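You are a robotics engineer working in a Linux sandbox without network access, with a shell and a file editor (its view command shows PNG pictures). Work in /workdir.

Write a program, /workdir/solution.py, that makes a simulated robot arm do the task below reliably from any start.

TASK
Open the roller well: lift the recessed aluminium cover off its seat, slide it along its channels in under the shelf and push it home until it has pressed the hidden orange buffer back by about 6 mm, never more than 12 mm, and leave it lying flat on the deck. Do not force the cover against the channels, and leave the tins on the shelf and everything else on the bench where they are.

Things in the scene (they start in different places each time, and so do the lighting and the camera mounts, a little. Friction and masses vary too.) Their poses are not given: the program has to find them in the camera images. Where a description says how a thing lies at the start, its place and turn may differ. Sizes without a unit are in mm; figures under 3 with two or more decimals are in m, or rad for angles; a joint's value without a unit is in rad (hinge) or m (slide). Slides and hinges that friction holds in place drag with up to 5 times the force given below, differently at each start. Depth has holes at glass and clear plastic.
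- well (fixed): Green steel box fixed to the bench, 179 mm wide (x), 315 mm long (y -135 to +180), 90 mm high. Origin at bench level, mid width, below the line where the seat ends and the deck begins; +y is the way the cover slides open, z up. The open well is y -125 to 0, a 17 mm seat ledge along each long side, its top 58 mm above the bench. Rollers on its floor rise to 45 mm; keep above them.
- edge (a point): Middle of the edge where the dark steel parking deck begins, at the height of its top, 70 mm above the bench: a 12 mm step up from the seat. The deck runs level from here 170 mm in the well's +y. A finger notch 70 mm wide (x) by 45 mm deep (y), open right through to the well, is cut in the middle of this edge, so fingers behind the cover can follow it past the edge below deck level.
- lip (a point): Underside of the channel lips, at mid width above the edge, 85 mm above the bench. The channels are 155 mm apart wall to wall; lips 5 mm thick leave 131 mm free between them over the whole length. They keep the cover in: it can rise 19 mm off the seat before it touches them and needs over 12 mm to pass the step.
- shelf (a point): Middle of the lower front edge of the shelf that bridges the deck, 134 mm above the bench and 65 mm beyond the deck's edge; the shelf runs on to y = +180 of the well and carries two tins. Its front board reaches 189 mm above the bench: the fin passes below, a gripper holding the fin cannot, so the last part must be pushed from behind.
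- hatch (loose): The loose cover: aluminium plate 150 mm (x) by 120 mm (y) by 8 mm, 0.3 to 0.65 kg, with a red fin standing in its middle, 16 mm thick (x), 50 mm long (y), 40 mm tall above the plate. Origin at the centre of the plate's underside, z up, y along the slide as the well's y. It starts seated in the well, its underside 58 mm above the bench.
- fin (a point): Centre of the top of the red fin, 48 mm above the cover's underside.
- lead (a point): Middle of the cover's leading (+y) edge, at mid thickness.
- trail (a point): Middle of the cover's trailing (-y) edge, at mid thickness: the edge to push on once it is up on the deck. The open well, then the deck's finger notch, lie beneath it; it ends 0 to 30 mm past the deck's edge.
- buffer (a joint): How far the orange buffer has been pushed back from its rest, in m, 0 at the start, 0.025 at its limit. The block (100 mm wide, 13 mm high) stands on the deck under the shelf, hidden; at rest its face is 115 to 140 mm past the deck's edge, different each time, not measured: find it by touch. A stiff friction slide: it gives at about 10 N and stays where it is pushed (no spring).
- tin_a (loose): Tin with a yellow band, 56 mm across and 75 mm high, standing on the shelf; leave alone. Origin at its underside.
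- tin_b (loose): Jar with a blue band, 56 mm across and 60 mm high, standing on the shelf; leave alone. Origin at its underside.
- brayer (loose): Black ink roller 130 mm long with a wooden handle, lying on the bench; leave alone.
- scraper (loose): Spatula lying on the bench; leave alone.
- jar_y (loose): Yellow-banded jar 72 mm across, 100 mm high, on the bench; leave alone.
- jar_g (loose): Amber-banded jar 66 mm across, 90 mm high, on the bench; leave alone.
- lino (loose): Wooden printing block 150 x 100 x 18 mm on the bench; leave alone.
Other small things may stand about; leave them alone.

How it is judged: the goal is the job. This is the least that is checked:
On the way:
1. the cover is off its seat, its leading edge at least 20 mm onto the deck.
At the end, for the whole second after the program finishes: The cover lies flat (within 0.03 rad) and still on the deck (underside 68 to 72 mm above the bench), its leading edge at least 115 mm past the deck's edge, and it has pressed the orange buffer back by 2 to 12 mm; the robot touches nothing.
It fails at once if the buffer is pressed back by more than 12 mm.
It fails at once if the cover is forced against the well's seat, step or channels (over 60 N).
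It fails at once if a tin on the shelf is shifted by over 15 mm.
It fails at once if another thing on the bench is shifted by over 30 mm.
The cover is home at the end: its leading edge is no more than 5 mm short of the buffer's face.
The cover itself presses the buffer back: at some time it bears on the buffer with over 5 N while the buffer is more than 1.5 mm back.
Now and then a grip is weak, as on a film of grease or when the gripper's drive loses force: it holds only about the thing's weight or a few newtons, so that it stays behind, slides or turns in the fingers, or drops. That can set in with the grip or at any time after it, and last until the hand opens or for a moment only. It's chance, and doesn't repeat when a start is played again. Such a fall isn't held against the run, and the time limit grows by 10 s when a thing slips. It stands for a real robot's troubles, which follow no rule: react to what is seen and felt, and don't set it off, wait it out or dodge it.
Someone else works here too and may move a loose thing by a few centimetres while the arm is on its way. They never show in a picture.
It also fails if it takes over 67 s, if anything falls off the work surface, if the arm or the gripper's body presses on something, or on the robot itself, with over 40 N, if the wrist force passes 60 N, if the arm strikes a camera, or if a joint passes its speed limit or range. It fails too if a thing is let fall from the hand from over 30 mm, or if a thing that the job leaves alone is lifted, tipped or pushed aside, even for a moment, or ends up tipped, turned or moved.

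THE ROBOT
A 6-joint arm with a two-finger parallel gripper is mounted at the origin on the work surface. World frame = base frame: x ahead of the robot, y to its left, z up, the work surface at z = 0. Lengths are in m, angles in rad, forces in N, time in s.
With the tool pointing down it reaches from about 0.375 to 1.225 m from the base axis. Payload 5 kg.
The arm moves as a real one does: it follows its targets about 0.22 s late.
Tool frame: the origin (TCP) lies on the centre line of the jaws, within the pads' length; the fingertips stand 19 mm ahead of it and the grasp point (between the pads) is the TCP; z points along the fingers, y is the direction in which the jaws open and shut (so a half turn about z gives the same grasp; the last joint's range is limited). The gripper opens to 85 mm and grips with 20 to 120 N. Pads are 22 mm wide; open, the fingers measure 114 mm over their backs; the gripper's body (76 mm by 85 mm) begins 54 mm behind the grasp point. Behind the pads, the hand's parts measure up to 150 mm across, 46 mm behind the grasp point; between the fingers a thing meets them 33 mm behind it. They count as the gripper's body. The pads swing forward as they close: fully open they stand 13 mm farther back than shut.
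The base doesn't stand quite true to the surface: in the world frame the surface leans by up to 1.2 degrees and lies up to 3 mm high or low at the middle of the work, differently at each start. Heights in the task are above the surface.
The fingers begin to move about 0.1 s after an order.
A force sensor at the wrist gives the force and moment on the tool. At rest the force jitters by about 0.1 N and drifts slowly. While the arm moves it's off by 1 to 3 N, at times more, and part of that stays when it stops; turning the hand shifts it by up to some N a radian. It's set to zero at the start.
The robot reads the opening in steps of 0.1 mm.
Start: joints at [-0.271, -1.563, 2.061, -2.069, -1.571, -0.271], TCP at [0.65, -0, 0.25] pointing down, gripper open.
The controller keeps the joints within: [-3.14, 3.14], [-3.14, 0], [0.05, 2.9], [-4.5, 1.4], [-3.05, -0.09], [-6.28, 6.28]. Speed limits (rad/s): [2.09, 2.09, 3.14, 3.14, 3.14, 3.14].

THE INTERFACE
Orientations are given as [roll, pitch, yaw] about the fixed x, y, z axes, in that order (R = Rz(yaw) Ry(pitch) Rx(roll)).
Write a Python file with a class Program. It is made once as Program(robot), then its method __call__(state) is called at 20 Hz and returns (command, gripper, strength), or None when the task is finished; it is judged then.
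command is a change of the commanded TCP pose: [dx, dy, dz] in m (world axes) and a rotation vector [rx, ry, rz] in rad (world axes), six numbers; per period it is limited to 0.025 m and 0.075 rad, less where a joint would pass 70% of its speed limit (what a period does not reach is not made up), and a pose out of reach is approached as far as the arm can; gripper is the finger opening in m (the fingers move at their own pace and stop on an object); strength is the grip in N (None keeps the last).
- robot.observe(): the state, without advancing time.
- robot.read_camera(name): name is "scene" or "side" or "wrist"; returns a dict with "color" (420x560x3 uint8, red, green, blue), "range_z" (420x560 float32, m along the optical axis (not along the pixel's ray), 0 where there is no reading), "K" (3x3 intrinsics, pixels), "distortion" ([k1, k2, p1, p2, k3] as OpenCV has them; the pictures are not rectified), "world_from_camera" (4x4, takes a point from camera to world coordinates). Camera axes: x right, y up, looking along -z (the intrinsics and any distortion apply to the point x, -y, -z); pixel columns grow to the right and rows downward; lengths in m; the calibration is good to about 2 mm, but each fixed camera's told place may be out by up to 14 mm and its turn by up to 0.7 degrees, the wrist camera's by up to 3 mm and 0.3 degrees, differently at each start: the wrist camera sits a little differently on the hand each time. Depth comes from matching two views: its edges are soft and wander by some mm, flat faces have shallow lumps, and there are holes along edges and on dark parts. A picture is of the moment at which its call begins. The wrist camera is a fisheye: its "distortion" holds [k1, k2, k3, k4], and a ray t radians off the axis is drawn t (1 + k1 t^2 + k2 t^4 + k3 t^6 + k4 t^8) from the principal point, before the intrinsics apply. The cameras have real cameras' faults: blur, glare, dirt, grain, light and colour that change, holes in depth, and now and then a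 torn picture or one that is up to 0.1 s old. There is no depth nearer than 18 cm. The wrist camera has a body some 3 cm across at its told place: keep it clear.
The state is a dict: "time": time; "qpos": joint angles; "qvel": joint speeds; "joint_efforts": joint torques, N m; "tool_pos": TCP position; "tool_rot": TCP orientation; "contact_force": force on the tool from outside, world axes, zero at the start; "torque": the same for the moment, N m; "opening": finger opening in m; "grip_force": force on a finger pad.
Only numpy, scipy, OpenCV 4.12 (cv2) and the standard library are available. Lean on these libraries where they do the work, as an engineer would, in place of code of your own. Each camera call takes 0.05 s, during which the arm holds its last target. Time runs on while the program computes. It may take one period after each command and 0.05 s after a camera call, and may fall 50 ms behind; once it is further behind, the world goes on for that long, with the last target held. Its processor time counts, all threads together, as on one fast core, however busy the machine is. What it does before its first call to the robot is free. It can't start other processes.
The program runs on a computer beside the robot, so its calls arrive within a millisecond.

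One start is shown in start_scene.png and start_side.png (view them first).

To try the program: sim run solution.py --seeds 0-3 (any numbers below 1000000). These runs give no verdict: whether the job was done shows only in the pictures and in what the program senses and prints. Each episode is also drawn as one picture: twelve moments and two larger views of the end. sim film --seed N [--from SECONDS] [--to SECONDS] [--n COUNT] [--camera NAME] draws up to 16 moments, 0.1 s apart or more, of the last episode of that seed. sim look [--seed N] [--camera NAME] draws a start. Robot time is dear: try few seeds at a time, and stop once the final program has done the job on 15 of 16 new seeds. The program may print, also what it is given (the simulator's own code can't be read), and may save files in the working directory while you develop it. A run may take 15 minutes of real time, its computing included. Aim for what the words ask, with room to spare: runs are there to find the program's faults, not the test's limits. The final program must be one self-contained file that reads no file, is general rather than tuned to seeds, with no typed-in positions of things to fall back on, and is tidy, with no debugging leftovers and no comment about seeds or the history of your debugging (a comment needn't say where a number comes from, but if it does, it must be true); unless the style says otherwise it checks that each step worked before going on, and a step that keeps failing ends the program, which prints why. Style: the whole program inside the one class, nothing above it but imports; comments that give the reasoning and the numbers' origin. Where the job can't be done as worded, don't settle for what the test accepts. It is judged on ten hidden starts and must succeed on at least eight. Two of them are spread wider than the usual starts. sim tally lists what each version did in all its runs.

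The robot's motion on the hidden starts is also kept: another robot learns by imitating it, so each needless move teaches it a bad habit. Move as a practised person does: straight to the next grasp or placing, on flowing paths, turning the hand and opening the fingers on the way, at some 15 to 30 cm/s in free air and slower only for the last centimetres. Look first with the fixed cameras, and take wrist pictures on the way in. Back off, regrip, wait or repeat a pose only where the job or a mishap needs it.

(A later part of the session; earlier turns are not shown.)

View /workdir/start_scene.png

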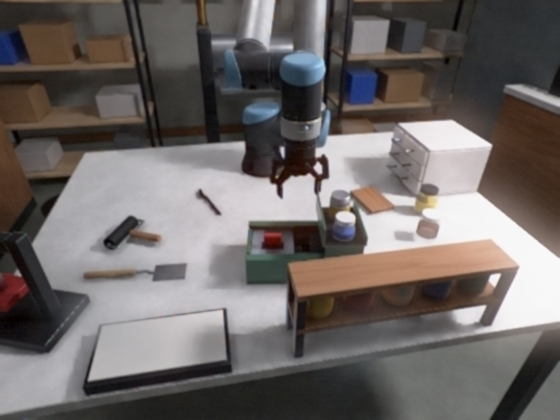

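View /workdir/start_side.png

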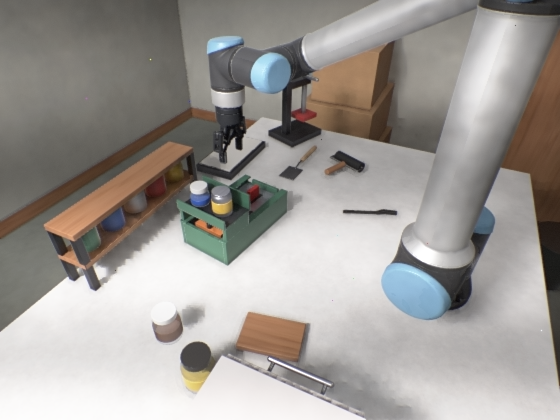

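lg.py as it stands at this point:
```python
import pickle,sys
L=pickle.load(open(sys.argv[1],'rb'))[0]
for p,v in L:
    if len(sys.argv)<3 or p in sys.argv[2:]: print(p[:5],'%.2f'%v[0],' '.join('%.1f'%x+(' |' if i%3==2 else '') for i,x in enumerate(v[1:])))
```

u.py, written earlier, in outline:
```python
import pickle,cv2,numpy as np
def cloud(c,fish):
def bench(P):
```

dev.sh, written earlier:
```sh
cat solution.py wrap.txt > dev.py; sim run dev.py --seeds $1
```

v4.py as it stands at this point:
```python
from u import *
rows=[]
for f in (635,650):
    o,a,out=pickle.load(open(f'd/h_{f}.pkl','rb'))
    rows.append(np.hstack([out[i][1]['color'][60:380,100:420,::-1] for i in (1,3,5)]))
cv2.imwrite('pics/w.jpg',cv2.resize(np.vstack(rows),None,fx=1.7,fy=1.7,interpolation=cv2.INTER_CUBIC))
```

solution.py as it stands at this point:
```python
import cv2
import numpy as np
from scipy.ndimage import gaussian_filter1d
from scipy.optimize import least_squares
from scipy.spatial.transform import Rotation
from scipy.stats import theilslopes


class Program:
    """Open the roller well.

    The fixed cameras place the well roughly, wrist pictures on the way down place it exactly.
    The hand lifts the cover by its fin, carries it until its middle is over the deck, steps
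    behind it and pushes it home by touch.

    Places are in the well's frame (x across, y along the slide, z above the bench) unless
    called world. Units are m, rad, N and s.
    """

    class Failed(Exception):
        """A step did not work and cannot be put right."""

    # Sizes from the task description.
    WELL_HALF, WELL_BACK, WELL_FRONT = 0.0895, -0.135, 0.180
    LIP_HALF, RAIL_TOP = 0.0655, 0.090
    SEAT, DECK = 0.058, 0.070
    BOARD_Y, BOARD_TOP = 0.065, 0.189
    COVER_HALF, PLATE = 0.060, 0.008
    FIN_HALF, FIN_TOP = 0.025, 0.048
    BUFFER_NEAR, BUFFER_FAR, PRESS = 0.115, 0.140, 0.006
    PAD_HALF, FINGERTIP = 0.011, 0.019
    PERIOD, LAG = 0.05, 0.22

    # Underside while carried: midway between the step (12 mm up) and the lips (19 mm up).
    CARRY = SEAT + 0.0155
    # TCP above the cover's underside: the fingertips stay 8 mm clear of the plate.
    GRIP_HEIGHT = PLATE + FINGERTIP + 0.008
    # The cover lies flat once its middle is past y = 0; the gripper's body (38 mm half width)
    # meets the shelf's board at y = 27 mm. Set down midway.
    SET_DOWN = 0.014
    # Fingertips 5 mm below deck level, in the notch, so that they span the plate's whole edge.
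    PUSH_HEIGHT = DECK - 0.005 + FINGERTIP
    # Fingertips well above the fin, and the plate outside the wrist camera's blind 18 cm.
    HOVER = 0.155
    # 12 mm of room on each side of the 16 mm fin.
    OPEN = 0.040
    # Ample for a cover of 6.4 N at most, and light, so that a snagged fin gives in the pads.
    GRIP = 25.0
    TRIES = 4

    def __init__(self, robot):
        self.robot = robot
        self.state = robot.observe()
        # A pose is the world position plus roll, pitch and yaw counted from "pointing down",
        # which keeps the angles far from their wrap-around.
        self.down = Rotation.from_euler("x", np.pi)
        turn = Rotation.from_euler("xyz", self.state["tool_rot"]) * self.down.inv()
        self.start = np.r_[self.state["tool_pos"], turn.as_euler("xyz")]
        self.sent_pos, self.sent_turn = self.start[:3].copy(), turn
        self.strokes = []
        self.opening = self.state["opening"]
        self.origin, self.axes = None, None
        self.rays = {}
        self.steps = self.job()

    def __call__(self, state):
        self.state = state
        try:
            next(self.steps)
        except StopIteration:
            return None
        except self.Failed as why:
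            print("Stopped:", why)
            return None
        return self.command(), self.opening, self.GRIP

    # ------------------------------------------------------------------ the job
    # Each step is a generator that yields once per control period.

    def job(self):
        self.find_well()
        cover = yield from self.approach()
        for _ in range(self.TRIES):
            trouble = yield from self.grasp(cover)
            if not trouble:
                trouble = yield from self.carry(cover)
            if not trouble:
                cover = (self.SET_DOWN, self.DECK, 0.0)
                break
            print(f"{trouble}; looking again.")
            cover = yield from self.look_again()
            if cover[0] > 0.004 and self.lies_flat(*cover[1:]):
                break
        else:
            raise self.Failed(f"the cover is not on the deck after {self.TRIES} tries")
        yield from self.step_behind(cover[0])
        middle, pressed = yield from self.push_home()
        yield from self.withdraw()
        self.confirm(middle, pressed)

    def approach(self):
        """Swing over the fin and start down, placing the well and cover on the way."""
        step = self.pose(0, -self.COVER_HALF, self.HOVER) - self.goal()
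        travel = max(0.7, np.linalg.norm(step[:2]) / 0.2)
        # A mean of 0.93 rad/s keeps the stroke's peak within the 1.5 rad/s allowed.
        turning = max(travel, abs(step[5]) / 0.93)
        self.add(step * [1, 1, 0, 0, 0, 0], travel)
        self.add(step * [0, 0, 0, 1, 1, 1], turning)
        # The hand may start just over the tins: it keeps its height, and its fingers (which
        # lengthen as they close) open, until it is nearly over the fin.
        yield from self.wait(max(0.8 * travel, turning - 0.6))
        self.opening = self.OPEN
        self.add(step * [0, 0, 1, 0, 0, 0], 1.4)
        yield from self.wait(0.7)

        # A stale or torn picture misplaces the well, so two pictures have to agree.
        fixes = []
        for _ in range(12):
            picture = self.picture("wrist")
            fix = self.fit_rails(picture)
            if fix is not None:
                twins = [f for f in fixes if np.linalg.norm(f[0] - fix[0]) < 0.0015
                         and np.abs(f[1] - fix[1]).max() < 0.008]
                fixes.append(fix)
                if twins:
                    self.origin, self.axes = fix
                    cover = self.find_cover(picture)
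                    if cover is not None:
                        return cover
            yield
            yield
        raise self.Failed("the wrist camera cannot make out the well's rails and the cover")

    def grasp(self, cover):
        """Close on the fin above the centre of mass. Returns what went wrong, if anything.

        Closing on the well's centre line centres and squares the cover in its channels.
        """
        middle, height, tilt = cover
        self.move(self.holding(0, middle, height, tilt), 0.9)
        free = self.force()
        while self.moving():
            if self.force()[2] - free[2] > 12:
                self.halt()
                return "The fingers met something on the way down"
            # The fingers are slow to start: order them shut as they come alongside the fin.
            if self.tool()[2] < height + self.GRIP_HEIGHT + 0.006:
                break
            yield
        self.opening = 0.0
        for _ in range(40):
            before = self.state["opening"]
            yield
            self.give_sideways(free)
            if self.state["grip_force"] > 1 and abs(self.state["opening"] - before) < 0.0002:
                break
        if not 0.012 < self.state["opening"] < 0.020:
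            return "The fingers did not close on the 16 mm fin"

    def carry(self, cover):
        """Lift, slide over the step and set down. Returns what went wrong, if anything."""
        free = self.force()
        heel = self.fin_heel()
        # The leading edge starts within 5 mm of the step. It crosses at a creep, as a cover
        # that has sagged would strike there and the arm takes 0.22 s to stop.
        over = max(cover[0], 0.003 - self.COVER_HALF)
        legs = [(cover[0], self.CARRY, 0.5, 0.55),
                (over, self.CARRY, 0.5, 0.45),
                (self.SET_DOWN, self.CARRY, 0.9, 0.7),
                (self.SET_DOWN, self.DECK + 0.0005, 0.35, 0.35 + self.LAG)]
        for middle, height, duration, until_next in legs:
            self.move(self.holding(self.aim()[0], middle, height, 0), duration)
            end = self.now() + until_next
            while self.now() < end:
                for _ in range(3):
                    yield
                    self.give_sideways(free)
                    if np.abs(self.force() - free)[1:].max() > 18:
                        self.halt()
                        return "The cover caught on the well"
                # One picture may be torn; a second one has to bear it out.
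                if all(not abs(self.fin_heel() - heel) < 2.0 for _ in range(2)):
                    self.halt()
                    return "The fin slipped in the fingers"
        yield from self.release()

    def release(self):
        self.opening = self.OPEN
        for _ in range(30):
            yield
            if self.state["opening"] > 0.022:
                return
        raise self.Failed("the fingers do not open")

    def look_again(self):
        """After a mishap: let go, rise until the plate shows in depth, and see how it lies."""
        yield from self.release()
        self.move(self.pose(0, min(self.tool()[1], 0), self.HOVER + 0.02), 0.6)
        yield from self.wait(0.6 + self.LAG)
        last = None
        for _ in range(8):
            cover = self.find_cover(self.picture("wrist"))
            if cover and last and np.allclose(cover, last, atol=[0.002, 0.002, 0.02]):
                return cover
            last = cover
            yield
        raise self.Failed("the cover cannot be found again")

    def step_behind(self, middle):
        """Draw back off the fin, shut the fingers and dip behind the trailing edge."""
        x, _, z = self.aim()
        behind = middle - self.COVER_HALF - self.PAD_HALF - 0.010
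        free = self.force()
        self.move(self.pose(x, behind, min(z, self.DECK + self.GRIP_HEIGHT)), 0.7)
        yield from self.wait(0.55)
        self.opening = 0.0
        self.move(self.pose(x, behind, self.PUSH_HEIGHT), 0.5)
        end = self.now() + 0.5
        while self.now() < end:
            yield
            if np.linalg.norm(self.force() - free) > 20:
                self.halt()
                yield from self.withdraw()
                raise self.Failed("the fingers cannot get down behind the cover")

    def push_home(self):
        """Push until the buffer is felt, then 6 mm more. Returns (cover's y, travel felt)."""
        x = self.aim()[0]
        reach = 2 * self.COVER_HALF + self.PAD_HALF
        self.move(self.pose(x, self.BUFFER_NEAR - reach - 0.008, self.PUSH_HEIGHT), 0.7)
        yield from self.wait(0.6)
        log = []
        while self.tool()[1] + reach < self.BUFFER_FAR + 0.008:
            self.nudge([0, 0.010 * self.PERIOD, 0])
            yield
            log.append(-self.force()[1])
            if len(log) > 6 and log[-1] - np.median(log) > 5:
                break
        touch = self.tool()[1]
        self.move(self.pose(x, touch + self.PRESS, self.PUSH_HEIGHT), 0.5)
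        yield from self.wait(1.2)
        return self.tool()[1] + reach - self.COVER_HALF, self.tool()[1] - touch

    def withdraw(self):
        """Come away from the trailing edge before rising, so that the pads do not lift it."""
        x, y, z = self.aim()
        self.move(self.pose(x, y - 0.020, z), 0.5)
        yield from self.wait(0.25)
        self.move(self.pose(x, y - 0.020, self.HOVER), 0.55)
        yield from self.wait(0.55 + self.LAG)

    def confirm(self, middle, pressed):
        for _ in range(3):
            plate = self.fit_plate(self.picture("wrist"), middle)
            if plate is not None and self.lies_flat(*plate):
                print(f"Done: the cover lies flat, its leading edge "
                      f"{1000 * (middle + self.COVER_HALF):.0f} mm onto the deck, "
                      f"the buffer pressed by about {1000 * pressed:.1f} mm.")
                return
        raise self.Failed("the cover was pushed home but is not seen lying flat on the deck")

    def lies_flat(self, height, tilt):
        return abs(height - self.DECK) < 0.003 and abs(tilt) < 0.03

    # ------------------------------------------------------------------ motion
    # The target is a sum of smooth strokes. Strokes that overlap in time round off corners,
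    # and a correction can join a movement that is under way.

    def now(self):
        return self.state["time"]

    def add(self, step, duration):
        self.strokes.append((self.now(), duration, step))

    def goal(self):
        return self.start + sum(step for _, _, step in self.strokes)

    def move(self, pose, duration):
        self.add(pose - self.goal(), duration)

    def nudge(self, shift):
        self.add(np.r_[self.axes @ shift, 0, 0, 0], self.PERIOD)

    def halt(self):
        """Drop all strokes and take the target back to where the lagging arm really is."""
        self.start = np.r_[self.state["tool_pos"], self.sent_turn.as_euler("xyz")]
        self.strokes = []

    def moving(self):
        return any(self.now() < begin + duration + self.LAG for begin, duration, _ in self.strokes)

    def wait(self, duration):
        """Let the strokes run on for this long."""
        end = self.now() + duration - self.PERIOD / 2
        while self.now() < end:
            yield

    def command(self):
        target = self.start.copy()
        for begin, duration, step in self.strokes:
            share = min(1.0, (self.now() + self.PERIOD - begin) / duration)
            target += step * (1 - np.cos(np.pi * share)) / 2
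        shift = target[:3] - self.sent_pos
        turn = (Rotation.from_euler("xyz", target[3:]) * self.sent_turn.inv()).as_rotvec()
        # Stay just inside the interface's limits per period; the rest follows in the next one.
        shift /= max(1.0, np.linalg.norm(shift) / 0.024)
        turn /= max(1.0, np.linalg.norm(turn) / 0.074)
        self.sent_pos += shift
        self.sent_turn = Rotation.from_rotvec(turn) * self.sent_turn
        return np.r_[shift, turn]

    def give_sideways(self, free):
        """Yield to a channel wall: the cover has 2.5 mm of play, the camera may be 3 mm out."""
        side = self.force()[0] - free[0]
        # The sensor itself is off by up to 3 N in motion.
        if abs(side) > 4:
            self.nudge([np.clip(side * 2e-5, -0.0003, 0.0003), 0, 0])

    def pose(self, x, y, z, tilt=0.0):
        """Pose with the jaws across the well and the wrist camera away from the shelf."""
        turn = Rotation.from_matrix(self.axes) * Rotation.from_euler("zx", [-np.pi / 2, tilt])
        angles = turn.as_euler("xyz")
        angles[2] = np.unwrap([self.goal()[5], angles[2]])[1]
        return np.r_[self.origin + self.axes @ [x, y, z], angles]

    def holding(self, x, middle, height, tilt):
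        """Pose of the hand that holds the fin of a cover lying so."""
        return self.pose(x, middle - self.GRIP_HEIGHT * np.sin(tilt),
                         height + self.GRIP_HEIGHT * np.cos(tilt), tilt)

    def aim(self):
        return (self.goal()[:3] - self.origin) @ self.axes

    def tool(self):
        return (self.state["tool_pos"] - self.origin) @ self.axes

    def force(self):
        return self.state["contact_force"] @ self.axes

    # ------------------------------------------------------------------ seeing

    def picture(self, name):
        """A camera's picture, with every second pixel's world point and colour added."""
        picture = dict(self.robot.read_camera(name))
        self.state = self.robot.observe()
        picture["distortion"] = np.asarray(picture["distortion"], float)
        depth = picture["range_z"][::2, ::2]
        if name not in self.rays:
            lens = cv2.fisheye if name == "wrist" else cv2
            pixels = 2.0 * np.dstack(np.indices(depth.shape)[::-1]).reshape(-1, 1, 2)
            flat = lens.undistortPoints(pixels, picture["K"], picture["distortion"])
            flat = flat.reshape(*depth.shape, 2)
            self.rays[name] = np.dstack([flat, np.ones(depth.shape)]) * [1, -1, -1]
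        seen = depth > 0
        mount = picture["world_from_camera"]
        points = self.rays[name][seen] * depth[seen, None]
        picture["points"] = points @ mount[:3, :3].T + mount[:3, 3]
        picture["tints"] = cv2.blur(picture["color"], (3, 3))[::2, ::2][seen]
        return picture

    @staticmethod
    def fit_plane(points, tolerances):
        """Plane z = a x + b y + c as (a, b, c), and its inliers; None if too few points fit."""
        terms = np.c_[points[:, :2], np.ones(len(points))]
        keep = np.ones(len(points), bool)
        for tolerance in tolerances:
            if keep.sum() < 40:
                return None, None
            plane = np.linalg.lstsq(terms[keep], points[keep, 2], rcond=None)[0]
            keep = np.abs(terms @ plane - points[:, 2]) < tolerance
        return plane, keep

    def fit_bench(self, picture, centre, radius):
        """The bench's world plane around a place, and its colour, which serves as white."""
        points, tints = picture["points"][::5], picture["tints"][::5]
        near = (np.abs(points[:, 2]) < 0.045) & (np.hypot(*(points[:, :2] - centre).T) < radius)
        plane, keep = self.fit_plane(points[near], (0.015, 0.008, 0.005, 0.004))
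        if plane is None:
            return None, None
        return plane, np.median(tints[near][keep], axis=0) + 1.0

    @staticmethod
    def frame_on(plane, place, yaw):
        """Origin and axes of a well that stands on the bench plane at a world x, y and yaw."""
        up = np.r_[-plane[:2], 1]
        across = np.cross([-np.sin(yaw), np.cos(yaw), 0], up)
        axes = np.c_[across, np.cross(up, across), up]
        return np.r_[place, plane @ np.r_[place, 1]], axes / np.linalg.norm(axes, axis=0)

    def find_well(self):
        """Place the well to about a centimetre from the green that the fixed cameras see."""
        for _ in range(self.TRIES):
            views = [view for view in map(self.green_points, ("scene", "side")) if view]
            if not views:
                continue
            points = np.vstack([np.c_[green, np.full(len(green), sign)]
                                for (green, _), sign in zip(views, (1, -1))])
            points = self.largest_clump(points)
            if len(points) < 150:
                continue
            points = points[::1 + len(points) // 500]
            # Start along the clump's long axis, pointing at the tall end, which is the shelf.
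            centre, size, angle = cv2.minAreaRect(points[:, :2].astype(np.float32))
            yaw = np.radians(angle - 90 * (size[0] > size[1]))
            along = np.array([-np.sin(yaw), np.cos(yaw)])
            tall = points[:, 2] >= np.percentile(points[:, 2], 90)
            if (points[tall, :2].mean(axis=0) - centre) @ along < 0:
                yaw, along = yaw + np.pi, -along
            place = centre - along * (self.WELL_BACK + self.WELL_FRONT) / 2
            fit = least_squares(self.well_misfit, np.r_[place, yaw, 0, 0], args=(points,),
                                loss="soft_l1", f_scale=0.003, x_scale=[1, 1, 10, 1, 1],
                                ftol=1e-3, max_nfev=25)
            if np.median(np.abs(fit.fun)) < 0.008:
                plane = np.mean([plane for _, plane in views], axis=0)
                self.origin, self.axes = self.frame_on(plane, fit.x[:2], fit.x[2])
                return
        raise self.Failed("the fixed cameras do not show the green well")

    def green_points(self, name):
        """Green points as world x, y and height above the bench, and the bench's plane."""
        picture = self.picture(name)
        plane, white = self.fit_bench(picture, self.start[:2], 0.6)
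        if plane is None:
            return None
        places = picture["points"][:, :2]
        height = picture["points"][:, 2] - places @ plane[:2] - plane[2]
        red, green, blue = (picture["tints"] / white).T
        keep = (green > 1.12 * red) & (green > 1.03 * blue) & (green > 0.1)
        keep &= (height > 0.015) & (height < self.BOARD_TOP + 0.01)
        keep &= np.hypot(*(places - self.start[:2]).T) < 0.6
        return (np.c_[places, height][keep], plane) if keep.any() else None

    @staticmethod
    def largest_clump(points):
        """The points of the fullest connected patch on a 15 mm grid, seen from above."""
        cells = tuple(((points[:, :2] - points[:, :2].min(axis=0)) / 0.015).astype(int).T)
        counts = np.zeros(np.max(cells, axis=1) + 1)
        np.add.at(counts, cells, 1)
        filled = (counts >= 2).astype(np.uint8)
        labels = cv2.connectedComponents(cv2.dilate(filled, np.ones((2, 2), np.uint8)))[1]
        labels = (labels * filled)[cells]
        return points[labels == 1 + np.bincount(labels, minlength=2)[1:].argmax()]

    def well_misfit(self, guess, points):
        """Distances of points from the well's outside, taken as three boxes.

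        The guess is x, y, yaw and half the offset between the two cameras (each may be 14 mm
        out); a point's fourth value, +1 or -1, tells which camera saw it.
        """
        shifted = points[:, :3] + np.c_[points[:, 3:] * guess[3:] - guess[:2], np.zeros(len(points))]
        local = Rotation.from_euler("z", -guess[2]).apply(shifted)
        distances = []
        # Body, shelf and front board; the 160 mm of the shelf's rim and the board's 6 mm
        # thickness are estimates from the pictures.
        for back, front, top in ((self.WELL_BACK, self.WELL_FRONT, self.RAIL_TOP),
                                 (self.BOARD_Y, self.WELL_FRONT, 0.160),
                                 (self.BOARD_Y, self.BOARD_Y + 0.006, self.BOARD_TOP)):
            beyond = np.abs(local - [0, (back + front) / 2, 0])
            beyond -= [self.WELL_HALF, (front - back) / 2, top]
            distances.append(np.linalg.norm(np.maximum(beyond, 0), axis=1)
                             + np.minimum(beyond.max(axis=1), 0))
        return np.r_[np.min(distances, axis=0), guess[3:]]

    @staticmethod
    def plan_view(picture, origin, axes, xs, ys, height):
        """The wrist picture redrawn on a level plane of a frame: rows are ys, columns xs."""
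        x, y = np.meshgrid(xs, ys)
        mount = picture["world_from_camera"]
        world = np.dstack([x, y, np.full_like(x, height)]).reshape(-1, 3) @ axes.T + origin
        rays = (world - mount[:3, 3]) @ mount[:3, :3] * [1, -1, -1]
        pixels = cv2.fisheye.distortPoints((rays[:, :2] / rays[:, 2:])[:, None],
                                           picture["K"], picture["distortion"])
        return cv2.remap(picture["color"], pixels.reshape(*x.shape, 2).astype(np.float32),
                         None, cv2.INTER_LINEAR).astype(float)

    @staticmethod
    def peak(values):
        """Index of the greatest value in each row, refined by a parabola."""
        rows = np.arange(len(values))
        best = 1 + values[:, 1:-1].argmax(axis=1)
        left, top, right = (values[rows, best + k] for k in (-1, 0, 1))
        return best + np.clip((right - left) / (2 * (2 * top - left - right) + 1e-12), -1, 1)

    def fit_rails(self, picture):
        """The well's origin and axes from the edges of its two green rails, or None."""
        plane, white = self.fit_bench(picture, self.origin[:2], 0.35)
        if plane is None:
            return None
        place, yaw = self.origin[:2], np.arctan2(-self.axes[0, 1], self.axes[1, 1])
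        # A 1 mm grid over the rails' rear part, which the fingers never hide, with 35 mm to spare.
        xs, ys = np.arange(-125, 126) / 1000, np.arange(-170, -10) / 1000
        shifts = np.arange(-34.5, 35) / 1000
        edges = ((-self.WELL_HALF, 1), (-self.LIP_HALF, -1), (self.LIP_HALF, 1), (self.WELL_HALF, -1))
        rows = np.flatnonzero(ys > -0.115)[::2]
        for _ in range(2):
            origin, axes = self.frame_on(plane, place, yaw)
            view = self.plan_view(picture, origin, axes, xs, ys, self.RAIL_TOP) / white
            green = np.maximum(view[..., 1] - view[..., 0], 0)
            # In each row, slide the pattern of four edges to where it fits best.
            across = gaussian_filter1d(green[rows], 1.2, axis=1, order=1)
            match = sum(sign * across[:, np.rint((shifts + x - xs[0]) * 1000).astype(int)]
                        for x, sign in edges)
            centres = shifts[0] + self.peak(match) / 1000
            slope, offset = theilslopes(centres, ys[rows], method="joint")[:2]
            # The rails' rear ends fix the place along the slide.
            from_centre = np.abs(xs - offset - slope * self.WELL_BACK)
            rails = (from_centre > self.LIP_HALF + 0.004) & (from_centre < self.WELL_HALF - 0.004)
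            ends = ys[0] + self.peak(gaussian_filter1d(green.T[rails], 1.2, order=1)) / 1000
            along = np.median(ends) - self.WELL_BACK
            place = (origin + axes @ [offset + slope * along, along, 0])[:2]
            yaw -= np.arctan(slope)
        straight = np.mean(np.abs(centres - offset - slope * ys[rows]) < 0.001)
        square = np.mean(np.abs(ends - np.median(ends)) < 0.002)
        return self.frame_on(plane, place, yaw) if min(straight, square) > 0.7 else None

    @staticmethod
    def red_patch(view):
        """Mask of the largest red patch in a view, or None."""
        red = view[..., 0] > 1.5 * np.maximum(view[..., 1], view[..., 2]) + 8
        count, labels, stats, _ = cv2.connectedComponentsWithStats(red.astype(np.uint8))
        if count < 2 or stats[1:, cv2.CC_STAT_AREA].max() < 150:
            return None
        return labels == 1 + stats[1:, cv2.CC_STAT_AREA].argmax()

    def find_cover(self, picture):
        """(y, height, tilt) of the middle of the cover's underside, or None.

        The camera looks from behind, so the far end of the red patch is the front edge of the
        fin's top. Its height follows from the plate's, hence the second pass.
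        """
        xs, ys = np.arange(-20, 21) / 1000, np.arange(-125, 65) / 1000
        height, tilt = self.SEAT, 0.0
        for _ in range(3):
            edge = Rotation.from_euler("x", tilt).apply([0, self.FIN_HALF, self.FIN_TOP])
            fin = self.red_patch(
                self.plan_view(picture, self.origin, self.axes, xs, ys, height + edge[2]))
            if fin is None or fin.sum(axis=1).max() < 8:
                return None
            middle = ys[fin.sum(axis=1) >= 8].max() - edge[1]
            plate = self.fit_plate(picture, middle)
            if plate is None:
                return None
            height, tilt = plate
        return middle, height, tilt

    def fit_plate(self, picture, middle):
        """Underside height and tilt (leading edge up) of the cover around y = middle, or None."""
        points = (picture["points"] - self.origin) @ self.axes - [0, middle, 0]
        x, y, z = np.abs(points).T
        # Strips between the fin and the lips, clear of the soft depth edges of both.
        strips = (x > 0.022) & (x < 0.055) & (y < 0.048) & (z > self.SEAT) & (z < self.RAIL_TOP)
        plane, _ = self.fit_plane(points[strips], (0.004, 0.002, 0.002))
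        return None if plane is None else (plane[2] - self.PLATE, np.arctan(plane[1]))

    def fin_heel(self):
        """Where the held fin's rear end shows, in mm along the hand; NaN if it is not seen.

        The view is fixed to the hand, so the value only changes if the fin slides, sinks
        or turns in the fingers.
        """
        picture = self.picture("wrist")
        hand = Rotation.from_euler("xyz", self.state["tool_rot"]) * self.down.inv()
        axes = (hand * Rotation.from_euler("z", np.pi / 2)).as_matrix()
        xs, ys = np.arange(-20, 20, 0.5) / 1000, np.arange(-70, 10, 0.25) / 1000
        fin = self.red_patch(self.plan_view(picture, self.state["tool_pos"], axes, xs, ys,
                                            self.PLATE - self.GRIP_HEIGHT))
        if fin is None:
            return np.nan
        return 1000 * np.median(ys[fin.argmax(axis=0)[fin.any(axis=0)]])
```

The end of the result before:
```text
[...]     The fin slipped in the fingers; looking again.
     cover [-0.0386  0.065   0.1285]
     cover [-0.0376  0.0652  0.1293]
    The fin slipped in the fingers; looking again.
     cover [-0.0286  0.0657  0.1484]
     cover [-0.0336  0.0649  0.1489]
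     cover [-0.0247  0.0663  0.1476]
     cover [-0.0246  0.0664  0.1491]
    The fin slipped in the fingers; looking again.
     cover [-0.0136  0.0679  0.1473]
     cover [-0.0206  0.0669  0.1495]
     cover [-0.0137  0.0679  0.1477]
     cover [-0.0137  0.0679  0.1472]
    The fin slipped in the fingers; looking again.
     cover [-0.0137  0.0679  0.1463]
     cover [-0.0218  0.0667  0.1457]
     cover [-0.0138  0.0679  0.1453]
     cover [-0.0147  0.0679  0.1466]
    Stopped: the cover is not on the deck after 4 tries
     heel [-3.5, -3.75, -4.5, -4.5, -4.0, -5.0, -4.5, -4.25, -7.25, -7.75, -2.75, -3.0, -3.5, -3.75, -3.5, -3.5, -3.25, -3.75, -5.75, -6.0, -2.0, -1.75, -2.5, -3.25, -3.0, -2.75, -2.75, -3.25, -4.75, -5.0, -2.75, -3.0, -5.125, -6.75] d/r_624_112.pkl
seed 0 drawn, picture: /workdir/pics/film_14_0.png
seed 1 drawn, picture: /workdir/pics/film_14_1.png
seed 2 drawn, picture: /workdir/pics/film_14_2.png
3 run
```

```bash
cd /workdir; python3 lg.py d/r_504_24.pkl | sed -n 30,85p;echo; python3 lg.py d/r_481_41.pkl | sed -n 50,85p; cat > v6.py <<'E'
from u import *
rows=[]
for f in ('481_41','504_24'):
    P=[p for p in pickle.load(open(f'd/r_{f}.pkl','rb'))[1] if p[1] in('grasp','carry')]
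    rows.append(np.hstack([p[3]['color'][150:320,180:320,::-1] for p in P[:5]]))
cv2.imwrite('pics/w.jpg',cv2.resize(np.vstack(rows),None,fx=2.4,fy=2.4,interpolation=cv2.INTER_CUBIC))
E
python3 v6.py
```

View /workdir/pics/w.jpg

```text
appro 1.55 -1.6 -60.0 252.8 | -1.4 -60.0 234.3 | -5.4 0.8 0.6 | 43.9 0.0
appro 1.60 -1.6 -60.0 250.1 | -1.4 -60.0 229.2 | -6.3 2.1 -1.1 | 40.1 0.0
appro 1.65 -1.5 -60.0 246.9 | -1.3 -60.0 223.9 | -6.5 2.2 0.0 | 40.0 0.0
appro 1.70 -1.5 -60.0 243.3 | -1.2 -60.0 218.3 | -6.8 -0.0 -0.1 | 40.0 0.0
appro 1.75 -1.4 -60.0 239.2 | -1.0 -60.0 212.6 | -6.3 1.1 -0.3 | 40.0 0.0
appro 1.80 -1.3 -60.0 234.7 | -0.9 -60.0 206.8 | -6.9 1.7 1.7 | 40.0 0.0
appro 1.90 -1.1 -60.1 224.7 | -0.7 -60.0 195.2 | -5.7 1.4 1.4 | 40.0 0.0
appro 1.95 -1.0 -60.0 219.4 | -0.6 -60.0 189.7 | -4.7 1.7 -1.0 | 40.0 0.0
grasp 2.05 -1.5 -63.7 198.4 | -1.2 -63.7 167.7 | -6.3 1.3 0.9 | 40.0 0.0
grasp 2.10 -1.4 -63.7 192.7 | -1.1 -63.7 161.8 | -6.0 1.1 -0.5 | 40.0 0.0
grasp 2.15 -1.3 -63.7 187.6 | -1.0 -63.8 155.6 | -6.1 2.3 0.1 | 40.0 0.0
grasp 2.20 -1.2 -63.7 182.1 | -0.9 -63.9 149.2 | -5.2 1.8 -0.7 | 40.0 0.0
grasp 2.25 -1.1 -63.8 176.1 | -0.8 -64.1 142.7 | -4.7 1.3 -0.4 | 40.0 0.0
grasp 2.30 -1.0 -63.8 169.9 | -0.7 -64.2 136.3 | -4.9 1.4 0.3 | 40.0 0.0
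grasp 2.35 -0.9 -63.9 163.6 | -0.6 -64.4 130.0 | -6.1 1.4 0.8 | 40.0 0.0
grasp 2.40 -0.8 -64.0 157.3 | -0.5 -64.6 124.1 | -5.9 0.1 1.5 | 40.0 0.0
grasp 2.45 -0.7 -64.1 150.9 | -0.4 -64.8 118.7 | -6.3 -0.1 0.5 | 40.0 0.0
grasp 2.50 -0.6 -64.2 144.5 | -0.4 -65.0 114.0 | -5.4 1.6 0.3 | 40.0 0.0
grasp 2.55 -0.5 -64.4 138.3 | -0.3 -65.2 109.7 | -6.3 1.4 -0.8 | 40.0 0.0
grasp 2.60 -0.4 -64.5 132.2 | -0.2 -65.4 105.7 | -6.6 1.6 0.3 | 40.0 0.0
grasp 2.65 -0.4 -64.7 126.5 | -0.2 -65.6 102.0 | -5.8 1.4 0.8 | 40.0 0.0
grasp 2.70 -0.3 -64.9 121.3 | -0.1 -65.7 98.9 | -6.0 -0.0 0.8 | 40.0 0.0
grasp 2.75 -0.2 -65.1 116.4 | -0.1 -65.8 96.3 | -6.3 0.6 1.1 | 40.0 0.0
grasp 2.80 -0.2 -65.2 111.8 | -0.0 -65.9 94.4 | -6.4 0.6 0.9 | 40.0 0.0
grasp 2.85 -0.2 -65.4 107.7 | -0.0 -66.0 93.3 | -5.6 0.8 -0.1 | 40.0 0.0
grasp 2.90 -0.2 -65.5 104.1 | 0.0 -66.0 92.9 | -6.6 1.2 -0.2 | 40.0 0.0
grasp 2.95 -0.1 -65.7 101.0 | 0.0 -66.0 92.9 | -7.1 0.7 -0.2 | 40.0 0.0
grasp 3.00 -0.1 -65.8 98.4 | 0.0 -66.0 92.9 | -7.0 0.7 -0.3 | 40.0 0.0
grasp 3.05 -0.1 -65.8 96.5 | 0.0 -66.0 92.9 | -6.2 0.3 -0.7 | 40.0 0.0
grasp 3.10 -0.1 -65.9 95.2 | 0.0 -66.0 92.9 | -6.3 0.9 -0.3 | 40.0 0.0
grasp 3.15 -0.1 -65.9 94.3 | 0.0 -66.0 92.9 | -5.9 1.1 0.1 | 34.1 0.0
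grasp 3.20 -0.0 -66.0 93.8 | 0.0 -66.0 92.9 | -5.7 1.1 -0.4 | 26.7 0.0
grasp 3.25 -0.1 -65.9 93.4 | 0.0 -66.0 92.9 | -10.0 2.5 7.2 | 19.2 3.4
grasp 3.30 -0.1 -66.0 93.3 | -0.2 -66.0 92.9 | -17.8 4.4 18.8 | 15.6 26.2
carry 3.40 -0.0 -66.0 93.3 | -0.5 -66.0 93.3 | -19.6 5.2 22.1 | 15.6 26.3
carry 3.45 -0.1 -66.0 93.3 | -0.5 -66.0 94.4 | -18.6 5.5 20.9 | 15.6 26.4
carry 3.50 -0.1 -66.0 93.3 | -0.5 -66.0 96.1 | -16.1 5.1 17.7 | 15.6 25.9
carry 3.60 -0.3 -66.0 93.5 | -0.3 -66.0 100.7 | -6.0 0.9 -4.2 | 15.6 24.4
look_ 3.65 -0.6 -65.9 93.9 | -0.6 -65.9 93.9 | -6.3 1.0 -4.4 | 15.6 24.4
look_ 3.70 -0.7 -65.9 94.6 | -0.6 -65.9 93.9 | -6.3 0.7 -4.8 | 15.6 24.4
look_ 3.75 -0.7 -65.8 95.7 | -0.6 -65.9 93.9 | -5.4 1.2 -3.0 | 15.6 24.4
look_ 3.80 -0.4 -66.0 96.1 | -0.6 -65.9 93.9 | -5.7 1.0 0.4 | 21.5 0.0
look_ 3.85 -0.4 -66.0 95.6 | -0.6 -65.9 95.2 | -6.0 1.3 -0.3 | 28.9 0.0
look_ 3.90 -0.5 -65.9 95.1 | -0.6 -65.9 99.3 | -6.6 1.2 -0.2 | 36.4 0.0
look_ 3.95 -0.6 -65.9 94.7 | -0.5 -65.9 105.7 | -6.4 0.8 -0.7 | 39.8 0.0
look_ 4.00 -0.7 -65.8 94.7 | -0.5 -65.9 114.1 | -6.3 1.2 -0.8 | 40.0 0.0
look_ 4.05 -0.7 -65.8 95.7 | -0.4 -65.9 123.9 | -6.2 1.6 -0.8 | 40.0 0.0
look_ 4.10 -0.7 -65.8 98.2 | -0.3 -65.9 134.4 | -6.6 1.1 -1.5 | 40.0 0.0
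look_ 4.15 -0.7 -65.8 102.3 | -0.2 -65.9 144.9 | -5.8 0.5 -0.7 | 40.0 0.0
look_ 4.20 -0.6 -65.9 108.2 | -0.2 -66.0 154.7 | -6.4 0.5 -1.0 | 40.0 0.0
look_ 4.25 -0.4 -65.9 115.5 | -0.1 -66.0 163.1 | -6.1 -0.4 -1.4 | 40.0 0.0
look_ 4.30 -0.2 -66.0 123.9 | -0.0 -66.0 169.6 | -4.9 1.1 -0.7 | 40.0 0.0
look_ 4.35 0.0 -66.1 133.0 | -0.0 -66.0 173.6 | -5.1 0.4 1.0 | 40.0 0.0
look_ 4.40 0.2 -66.2 142.1 | 0.0 -66.0 175.0 | -6.5 1.5 2.0 | 40.0 0.0
look_ 4.45 0.4 -66.2 150.6 | 0.0 -66.0 175.0 | -6.5 0.9 1.5 | 40.0 0.0
look_ 4.50 0.5 -66.2 158.0 | 0.0 -66.0 175.0 | -6.1 1.8 1.9 | 40.0 0.0

grasp 2.65 -0.7 -63.4 125.8 | -0.2 -65.4 100.2 | 5.3 -7.7 0.1 | 40.0 0.0
grasp 2.70 -0.6 -63.8 120.3 | -0.1 -65.7 97.2 | 4.7 -6.8 -0.9 | 40.0 0.0
grasp 2.75 -0.4 -64.2 115.2 | -0.1 -65.9 95.0 | 5.4 -6.7 -1.2 | 40.0 0.0
grasp 2.80 -0.3 -64.6 110.5 | -0.0 -66.0 93.6 | 5.6 -7.6 -1.1 | 40.0 0.0
grasp 2.85 -0.3 -64.9 106.2 | -0.0 -66.0 93.2 | 5.0 -8.4 0.3 | 40.0 0.0
grasp 2.90 -0.2 -65.2 102.6 | -0.0 -66.0 93.2 | 5.2 -8.2 0.1 | 40.0 0.0
grasp 2.95 -0.2 -65.4 99.6 | -0.0 -66.0 93.2 | 5.3 -7.5 0.0 | 40.0 0.0
grasp 3.00 -0.2 -65.6 97.3 | -0.0 -66.0 93.2 | 4.3 -8.6 0.1 | 40.0 0.0
grasp 3.05 -0.1 -65.7 95.8 | -0.0 -66.0 93.2 | 4.8 -8.0 0.2 | 40.0 0.0
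grasp 3.10 -0.1 -65.8 94.8 | -0.0 -66.0 93.2 | 5.3 -7.1 0.0 | 40.0 0.0
grasp 3.15 -0.1 -65.9 94.2 | -0.0 -66.0 93.2 | 5.1 -7.7 -0.5 | 34.1 0.0
grasp 3.20 -0.0 -66.0 93.8 | -0.0 -66.0 93.2 | 4.7 -7.9 -0.1 | 26.7 0.0
grasp 3.25 -0.0 -66.0 93.5 | -0.0 -66.0 93.2 | 5.0 -7.8 0.2 | 19.2 0.0
grasp 3.30 0.2 -66.1 93.6 | -0.0 -66.0 93.2 | 3.1 -5.7 10.2 | 15.6 26.2
carry 3.40 0.2 -66.1 93.5 | 0.0 -66.0 93.5 | 2.4 -6.2 9.2 | 15.6 25.9
carry 3.45 0.3 -66.1 93.5 | -0.0 -66.0 94.6 | 2.4 -6.2 9.4 | 15.6 25.9
carry 3.50 0.3 -66.1 93.5 | 0.0 -66.0 96.3 | 2.9 -6.2 8.6 | 15.6 25.8
carry 3.60 0.1 -66.0 93.7 | 0.0 -66.0 100.8 | 4.7 -7.7 -2.9 | 15.6 24.8
carry 3.65 -0.2 -65.9 94.1 | 0.0 -66.0 103.2 | 4.4 -7.6 -4.0 | 15.6 24.4
carry 3.70 -0.2 -65.9 94.8 | -0.0 -66.0 105.3 | 4.7 -7.8 -4.1 | 15.6 24.4
carry 3.80 -0.3 -65.9 98.0 | -0.0 -66.0 108.1 | 5.1 -7.9 -3.6 | 15.6 24.4
carry 3.85 -0.2 -65.9 100.1 | 0.0 -66.0 108.5 | 5.2 -7.8 -3.3 | 15.6 24.4
carry 3.90 -0.2 -65.9 101.9 | 0.0 -66.0 108.5 | 5.0 -8.1 -4.4 | 15.6 24.4
look_ 4.05 -0.2 -65.9 106.2 | -0.2 -65.9 106.2 | 4.9 -7.7 -3.5 | 15.6 24.4
look_ 4.10 -0.2 -65.9 107.0 | -0.2 -65.9 106.2 | 4.8 -7.8 -3.5 | 15.6 24.4
look_ 4.15 -0.2 -66.0 107.4 | -0.2 -65.9 106.2 | 4.6 -7.5 -3.3 | 15.6 24.4
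look_ 4.20 -0.0 -66.0 107.5 | -0.2 -65.9 106.2 | 5.0 -7.7 0.4 | 21.5 0.0
look_ 4.25 -0.0 -66.0 107.2 | -0.2 -65.9 107.4 | 4.9 -7.7 0.2 | 28.9 0.0
look_ 4.30 -0.1 -66.0 106.9 | -0.1 -65.9 110.9 | 4.9 -7.6 0.2 | 36.4 0.0
look_ 4.35 -0.1 -65.9 106.7 | -0.1 -66.0 116.3 | 4.9 -7.8 -0.2 | 39.8 0.0
look_ 4.40 -0.2 -65.9 106.8 | -0.1 -66.0 123.4 | 4.4 -7.4 -0.4 | 40.0 0.0
look_ 4.45 -0.2 -65.9 107.7 | -0.1 -66.0 131.7 | 5.1 -7.2 -1.2 | 40.0 0.0
look_ 4.50 -0.3 -65.9 109.9 | -0.1 -66.0 140.6 | 5.0 -7.5 -1.3 | 40.0 0.0
look_ 4.55 -0.3 -65.9 113.4 | -0.1 -66.0 149.5 | 5.7 -6.7 -1.6 | 40.0 0.0
look_ 4.60 -0.2 -65.9 118.4 | -0.0 -66.0 157.8 | 5.5 -7.1 -0.9 | 40.0 0.0
look_ 4.65 -0.1 -66.0 124.6 | -0.0 -66.0 164.9 | 5.5 -7.7 -1.1 | 40.0 0.0
```

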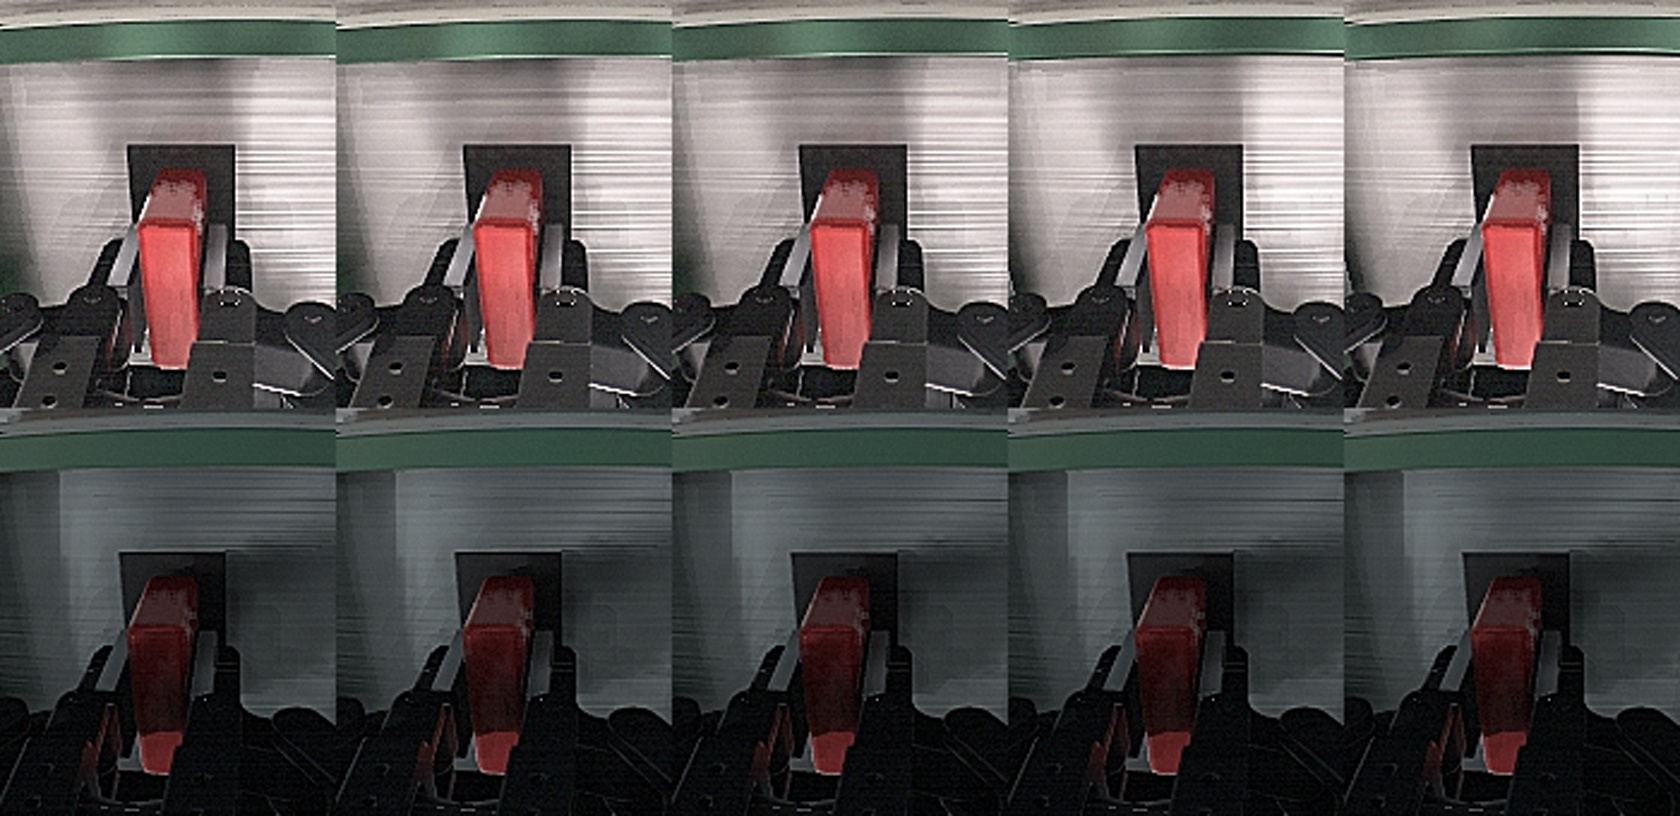

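```bash
cd /workdir; cat > v7.py <<'E'
from u import *
from solution import Program as Pr
ims=[]
for f in ('481_41','504_24'):
    L,P,o,A=pickle.load(open(f'd/r_{f}.pkl','rb'))
    ap=[p for p in P if p[1]=='approach'][-1]
    for p,h in ((ap,.066),(ap,.106),(P[-1],.1145)):
        xs=np.arange(-40,41,.25)/1000; ys=np.arange(-145,15,.25)/1000
        v=Pr.plan_view(p[3],o,A,xs,ys,h); v=np.clip(v*(1 if f[0]=='4' else 2.5),0,255).astype(np.uint8)[:,:,::-1].copy()
        for y in range(-140,15,10):
            r=(y+145)*4; cv2.line(v,(0,r),(60,r),(0,255,255)); cv2.putText(v,str(y),(0,r-2),0,.4,(0,255,255)); cv2.line(v,(110,r),(122,r),(0,255,255))
        ims.append(v)
    C=[p[3]['color'] for p in P if p[1] in('grasp','carry')][:8]
    for (r0,r1,c0,c1) in ((200,235,225,285),(285,315,238,268)):
        out=[]
        for c in C:
            m=cv2.matchTemplate(c[r0-12:r1+12,c0-4:c1+4],C[0][r0:r1,c0:c1],cv2.TM_CCOEFF_NORMED)
            out.append((float(round(Pr.peak(m.max(1)[None])[0]-12,1)),round(float(m.max()),2)))
        print(out)
cv2.imwrite('pics/w.jpg',np.hstack(ims))
E
python3 v7.py
```

View /workdir/pics/w.jpg

```text
[(-0.0, 1.0), (-0.0, 0.99), (-0.0, 0.99), (-0.0, 0.98), (-0.0, 0.98), (-0.3, 0.96), (-0.3, 0.96), (-0.3, 0.96)]
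[(-0.0, 1.0), (-0.0, 0.99), (-0.0, 0.98), (0.0, 0.96), (0.0, 0.96), (-0.3, 0.92), (-0.4, 0.91), (-0.5, 0.9)]
[(-0.0, 1.0), (-0.0, 0.99), (0.1, 0.98), (0.1, 0.98), (0.1, 0.98), (0.3, 0.96), (0.1, 0.97)]
[(0.0, 1.0), (-0.0, 0.98), (0.1, 0.97), (0.1, 0.97), (0.1, 0.97), (0.1, 0.97), (0.1, 0.97)]
```

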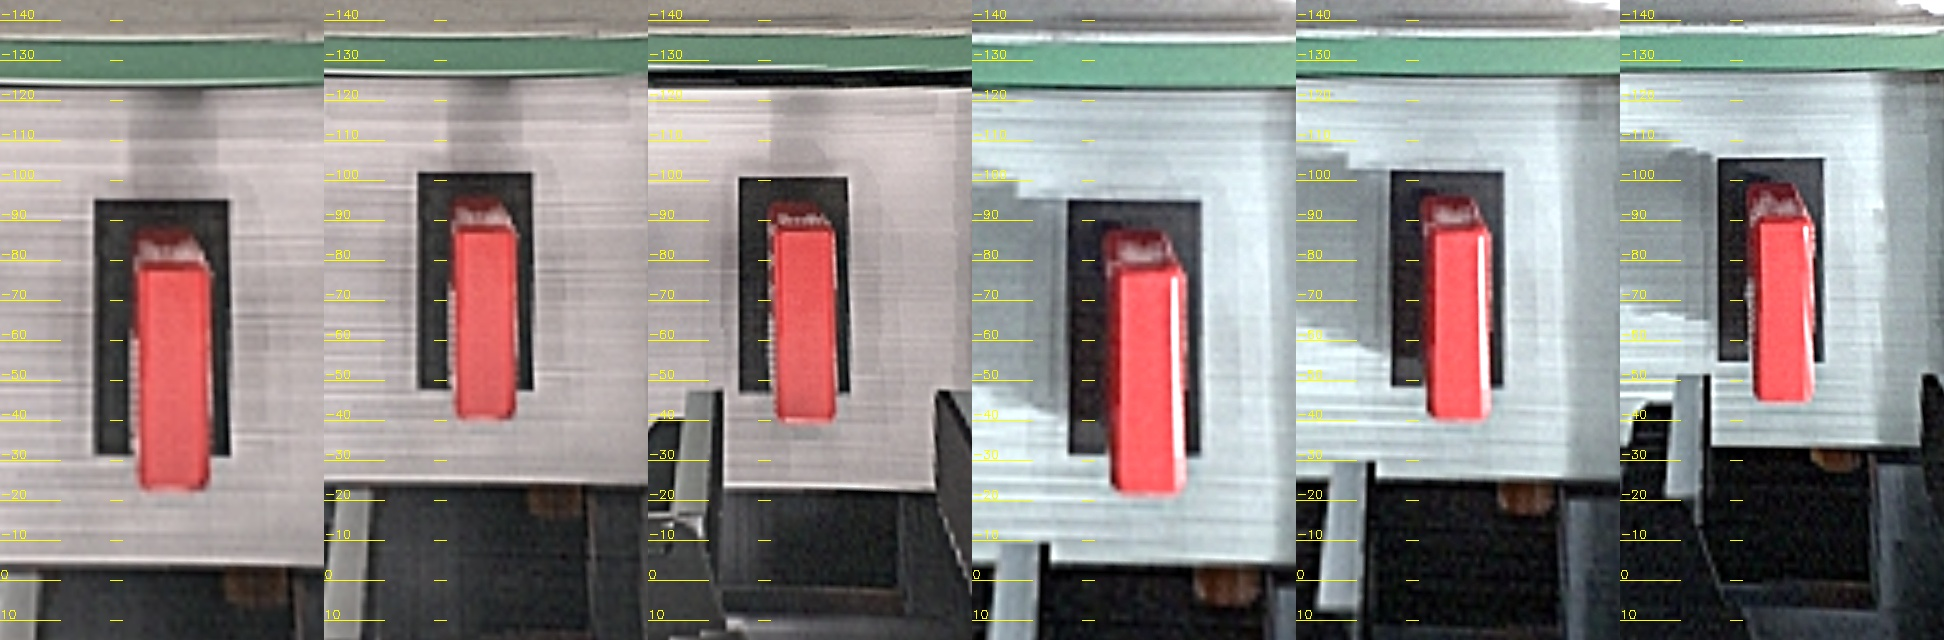

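```bash
cd /workdir; cat > ed.py <<'E'
import re
s=open('solution.py').read()
def rep(a,b):
    global s
    assert s.count(a)==1,(s.count(a),a); s=s.replace(a,b)
def fn(name,new):
    global s
    m=re.search(r'    def %s\(.*?(?=\n    def |\n    @|\n    # ---|\Z)'%name,s,re.S); s=s[:m.start()]+new.lstrip('\n')+s[m.end():]
def save(): open('solution.py','w').write(s)
E
cat > e1.py <<'E'
from ed import *
fn('fin_heel','''
    def hand_views(self):
        """Two wrist views fixed to the hand, 0.5 mm a pixel: the held fin's foot and its nose.

        They change only if the fin slides, sinks or turns in the fingers. The nose is taken in
        red minus green, which blanks out the deck passing behind it.
        """
        picture = self.picture("wrist")
        hand = Rotation.from_euler("xyz", self.state["tool_rot"]) * self.down.inv()
        axes = (hand * Rotation.from_euler("z", np.pi / 2)).as_matrix()
        # The camera's told place belongs to the picture's moment, so it stands in for the TCP's.
        origin = picture["world_from_camera"][:3, 3] - hand.apply(self.camera_on_hand)
        span = np.arange(-22, 22, 0.5) / 1000
        foot = self.plan_view(picture, origin, axes, span, span - self.FIN_HALF - 0.005,
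                              self.PLATE - self.GRIP_HEIGHT)
        nose = self.plan_view(picture, origin, axes, span, span + self.FIN_HALF,
                              self.FIN_TOP - self.GRIP_HEIGHT)
        return np.float32([foot.mean(axis=2), nose[..., 0] - nose[..., 1]])

    def slip(self, gripped):
        """How far the fin has moved since the hand views `gripped`; infinite if it is lost."""
        margin, shifts = 24, []
        for then, view in zip(gripped, self.hand_views()):
            match = cv2.matchTemplate(view, then[margin:-margin, 4:-4], cv2.TM_CCOEFF_NORMED)
            if match.max() > 0.6:
                shifts.append(abs(match.max(axis=1).argmax() - margin) * 0.0005)
        return max(shifts, default=np.inf)
''')
rep('''        hand = Rotation.from_euler("xyz", self.state["tool_rot"]) * self.down.inv()
        axes = (hand * Rotation.from_euler("z", np.pi / 2)).as_matrix()
        # The camera's told place belongs to the picture's moment, so it stands in for the TCP's.
        origin = picture["world_from_camera"][:3, 3] - hand.apply(self.camera_on_hand)
''','')
rep('''behind it.
        """
        picture = self.picture("wrist")
''','''behind it.
        """
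        origin = self.state["tool_pos"]
        hand = Rotation.from_euler("xyz", self.state["tool_rot"]) * self.down.inv()
        axes = (hand * Rotation.from_euler("z", np.pi / 2)).as_matrix()
        picture = self.picture("wrist")
''')
rep('''        free = self.force()
        heel = self.fin_heel()
''','''        gripped = self.hand_views()
''')
rep('not abs(self.fin_heel() - heel) < 2.0','self.slip(gripped) > 0.0022')
rep('''                    if np.abs(self.force() - free)[1:].max() > 18:''','''                    # Held back by the step, or held down by the lips beyond its own 6.4 N.
                    if self.force()[1] < -10 or self.force()[2] < -16:''')
import ed
ed.s=ed.s.replace('free = self.force()','self.tare()').replace('give_sideways(free)','give_sideways()').replace('give_sideways(self, free)','give_sideways(self)').replace(' - free[2]','').replace(' - free[0]','').replace(' - free)',')')
rep('''        return self.state["contact_force"] @ self.axes
''','''        return (self.state["contact_force"] - self.no_force) @ self.axes

    def tare(self):
        """Zero the force while the hand is free: turning it has shifted the reading by some N."""
        self.no_force = np.median(self.forces[-7:], axis=0)
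''')
rep('''        self.rays = {}
''','''        self.forces, self.no_force = [], np.zeros(3)
        self.rays = {}
''')
rep('''        self.state = state
''','''        self.state = state
        self.forces.append(state["contact_force"])
''')
rep('''            edge = Rotation.from_euler("x", tilt).apply([0, self.FIN_HALF, self.FIN_TOP])''','''            # The edge is rounded and shows 2 mm short (measured against the plate's own edge).
            edge = Rotation.from_euler("x", tilt).apply([0, self.FIN_HALF - 0.002, self.FIN_TOP])''')
rep('hence the second pass','hence the repeated passes')
save()
w=open('wrap.txt').read()
w=w.replace("def fin_heel(s):\n        h=super().fin_heel(); s.H.append(np.round(h,4).tolist())","def slip(s,g):\n        h=super().slip(g); s.H.append(np.round(h*1e3,1).tolist())")
w=w.replace("{k:p[k] for k in('color','range_z','K','distortion','world_from_camera')}","{k:p[k] for k in('color','range_z','K','distortion','world_from_camera') if k!='range_z' or s.ph not in('carry','grasp')}").replace("(s.L,s.P,","(s.L,s.P[:22],")
open('wrap.txt','w').write(w)
E
python3 e1.py; rm d/r_*; sh dev.sh 0-2; for f in d/r_*; do echo $f; python3 lg.py $f push_home withdraw | awk '{print $2,$4,$8,$11,$12,$13}' > $f.txt; done; paste d/r_*.txt | column -t; rm d/*.txt
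```

```text
seed 0: ran (14.85 s)
  peaks (forces smoothed over 0.04 s; joint_speed as a share of its limit): {'wrist_N': 13.04, 'joint_speed': 0.43}
  printed:
    coarse [0.4815 0.0418 0.004 ] 0.0821 0.1
     fix 1.85 z0.217 (array([0.4855, 0.0419, 0.0057]), 0.0819)
     fix 2.00 z0.204 (array([0.4856, 0.0418, 0.0056]), 0.0807)
     cover [-0.064   0.0582 -0.0008]
     final plate [ 0.0699 -0.0043]
    Done: the cover lies flat, its leading edge 144 mm onto the deck, the buffer pressed by about 5.4 mm.
     heel [0.0, 0.0, 0.0, 0.5, 0.5, 0.5, 0.5, 0.0, 0.0, 0.0, 0.0, 0.0, 0.0] d/r_481_41.pkl
seed 1: ran (12.95 s)
  peaks (forces smoothed over 0.04 s; joint_speed as a share of its limit): {'wrist_N': 25.21, 'joint_speed': 0.45}
  printed:
    coarse [ 0.5044  0.0244 -0.0081] 0.0132 0.1
     fix 1.90 z0.225 (array([0.5066, 0.028 , 0.003 ]), 0.001)
     fix 2.05 z0.209 (array([0.5066, 0.028 , 0.0029]), 0.0018)
     cover [-0.064   0.0579 -0.0003]
     final plate [0.0704 0.0137]
    Done: the cover lies flat, its leading edge 124 mm onto the deck, the buffer pressed by about 5.3 mm.
     heel [0.0, 0.0, 0.0, 0.0, 0.0, 0.0, 0.0, 0.0, 0.0, 0.0, 0.0, 0.0, 0.0] d/r_504_24.pkl
seed 2: ran (16.35 s)
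  peaks (forces smoothed over 0.04 s; joint_speed as a share of its limit): {'wrist_N': 14.11, 'joint_speed': 0.45}
  printed:
    coarse [ 0.6245  0.112  -0.0024] 0.0819 0.1
     fix 1.85 z0.222 (array([0.6171, 0.1032, 0.0036]), 0.0567)
     fix 2.00 z0.207 (array([0.6172, 0.1033, 0.0035]), 0.0554)
     cover [-0.0651  0.0581 -0.0014]
    The fin slipped in the fingers; looking again.
     cover [-0.0641  0.0579 -0.0011]
     cover [-0.064   0.058  -0.0002]
     final plate [ 0.0688 -0.023 ]
    Done: the cover lies flat, its leading edge 123 mm onto the deck, the buffer pressed by about 5.2 mm.
     heel [0.0, 0.0, 0.0, 0.0, 3.5, 3.5, 0.0, 0.0, 0.0, 0.0, 0.0, 0.0, 0.0, 0.0, 0.0, 0.0, 0.0, 0.5, 0.5] d/r_624_112.pkl
seed 0 drawn, picture: /workdir/pics/film_17_0.png
seed 1 drawn, picture: /workdir/pics/film_17_1.png
seed 2 drawn, picture: /workdir/pics/film_17_2.png
3 run
d/r_481_41.pkl
d/r_504_24.pkl
d/r_624_112.pkl
bash: column: command not found
```

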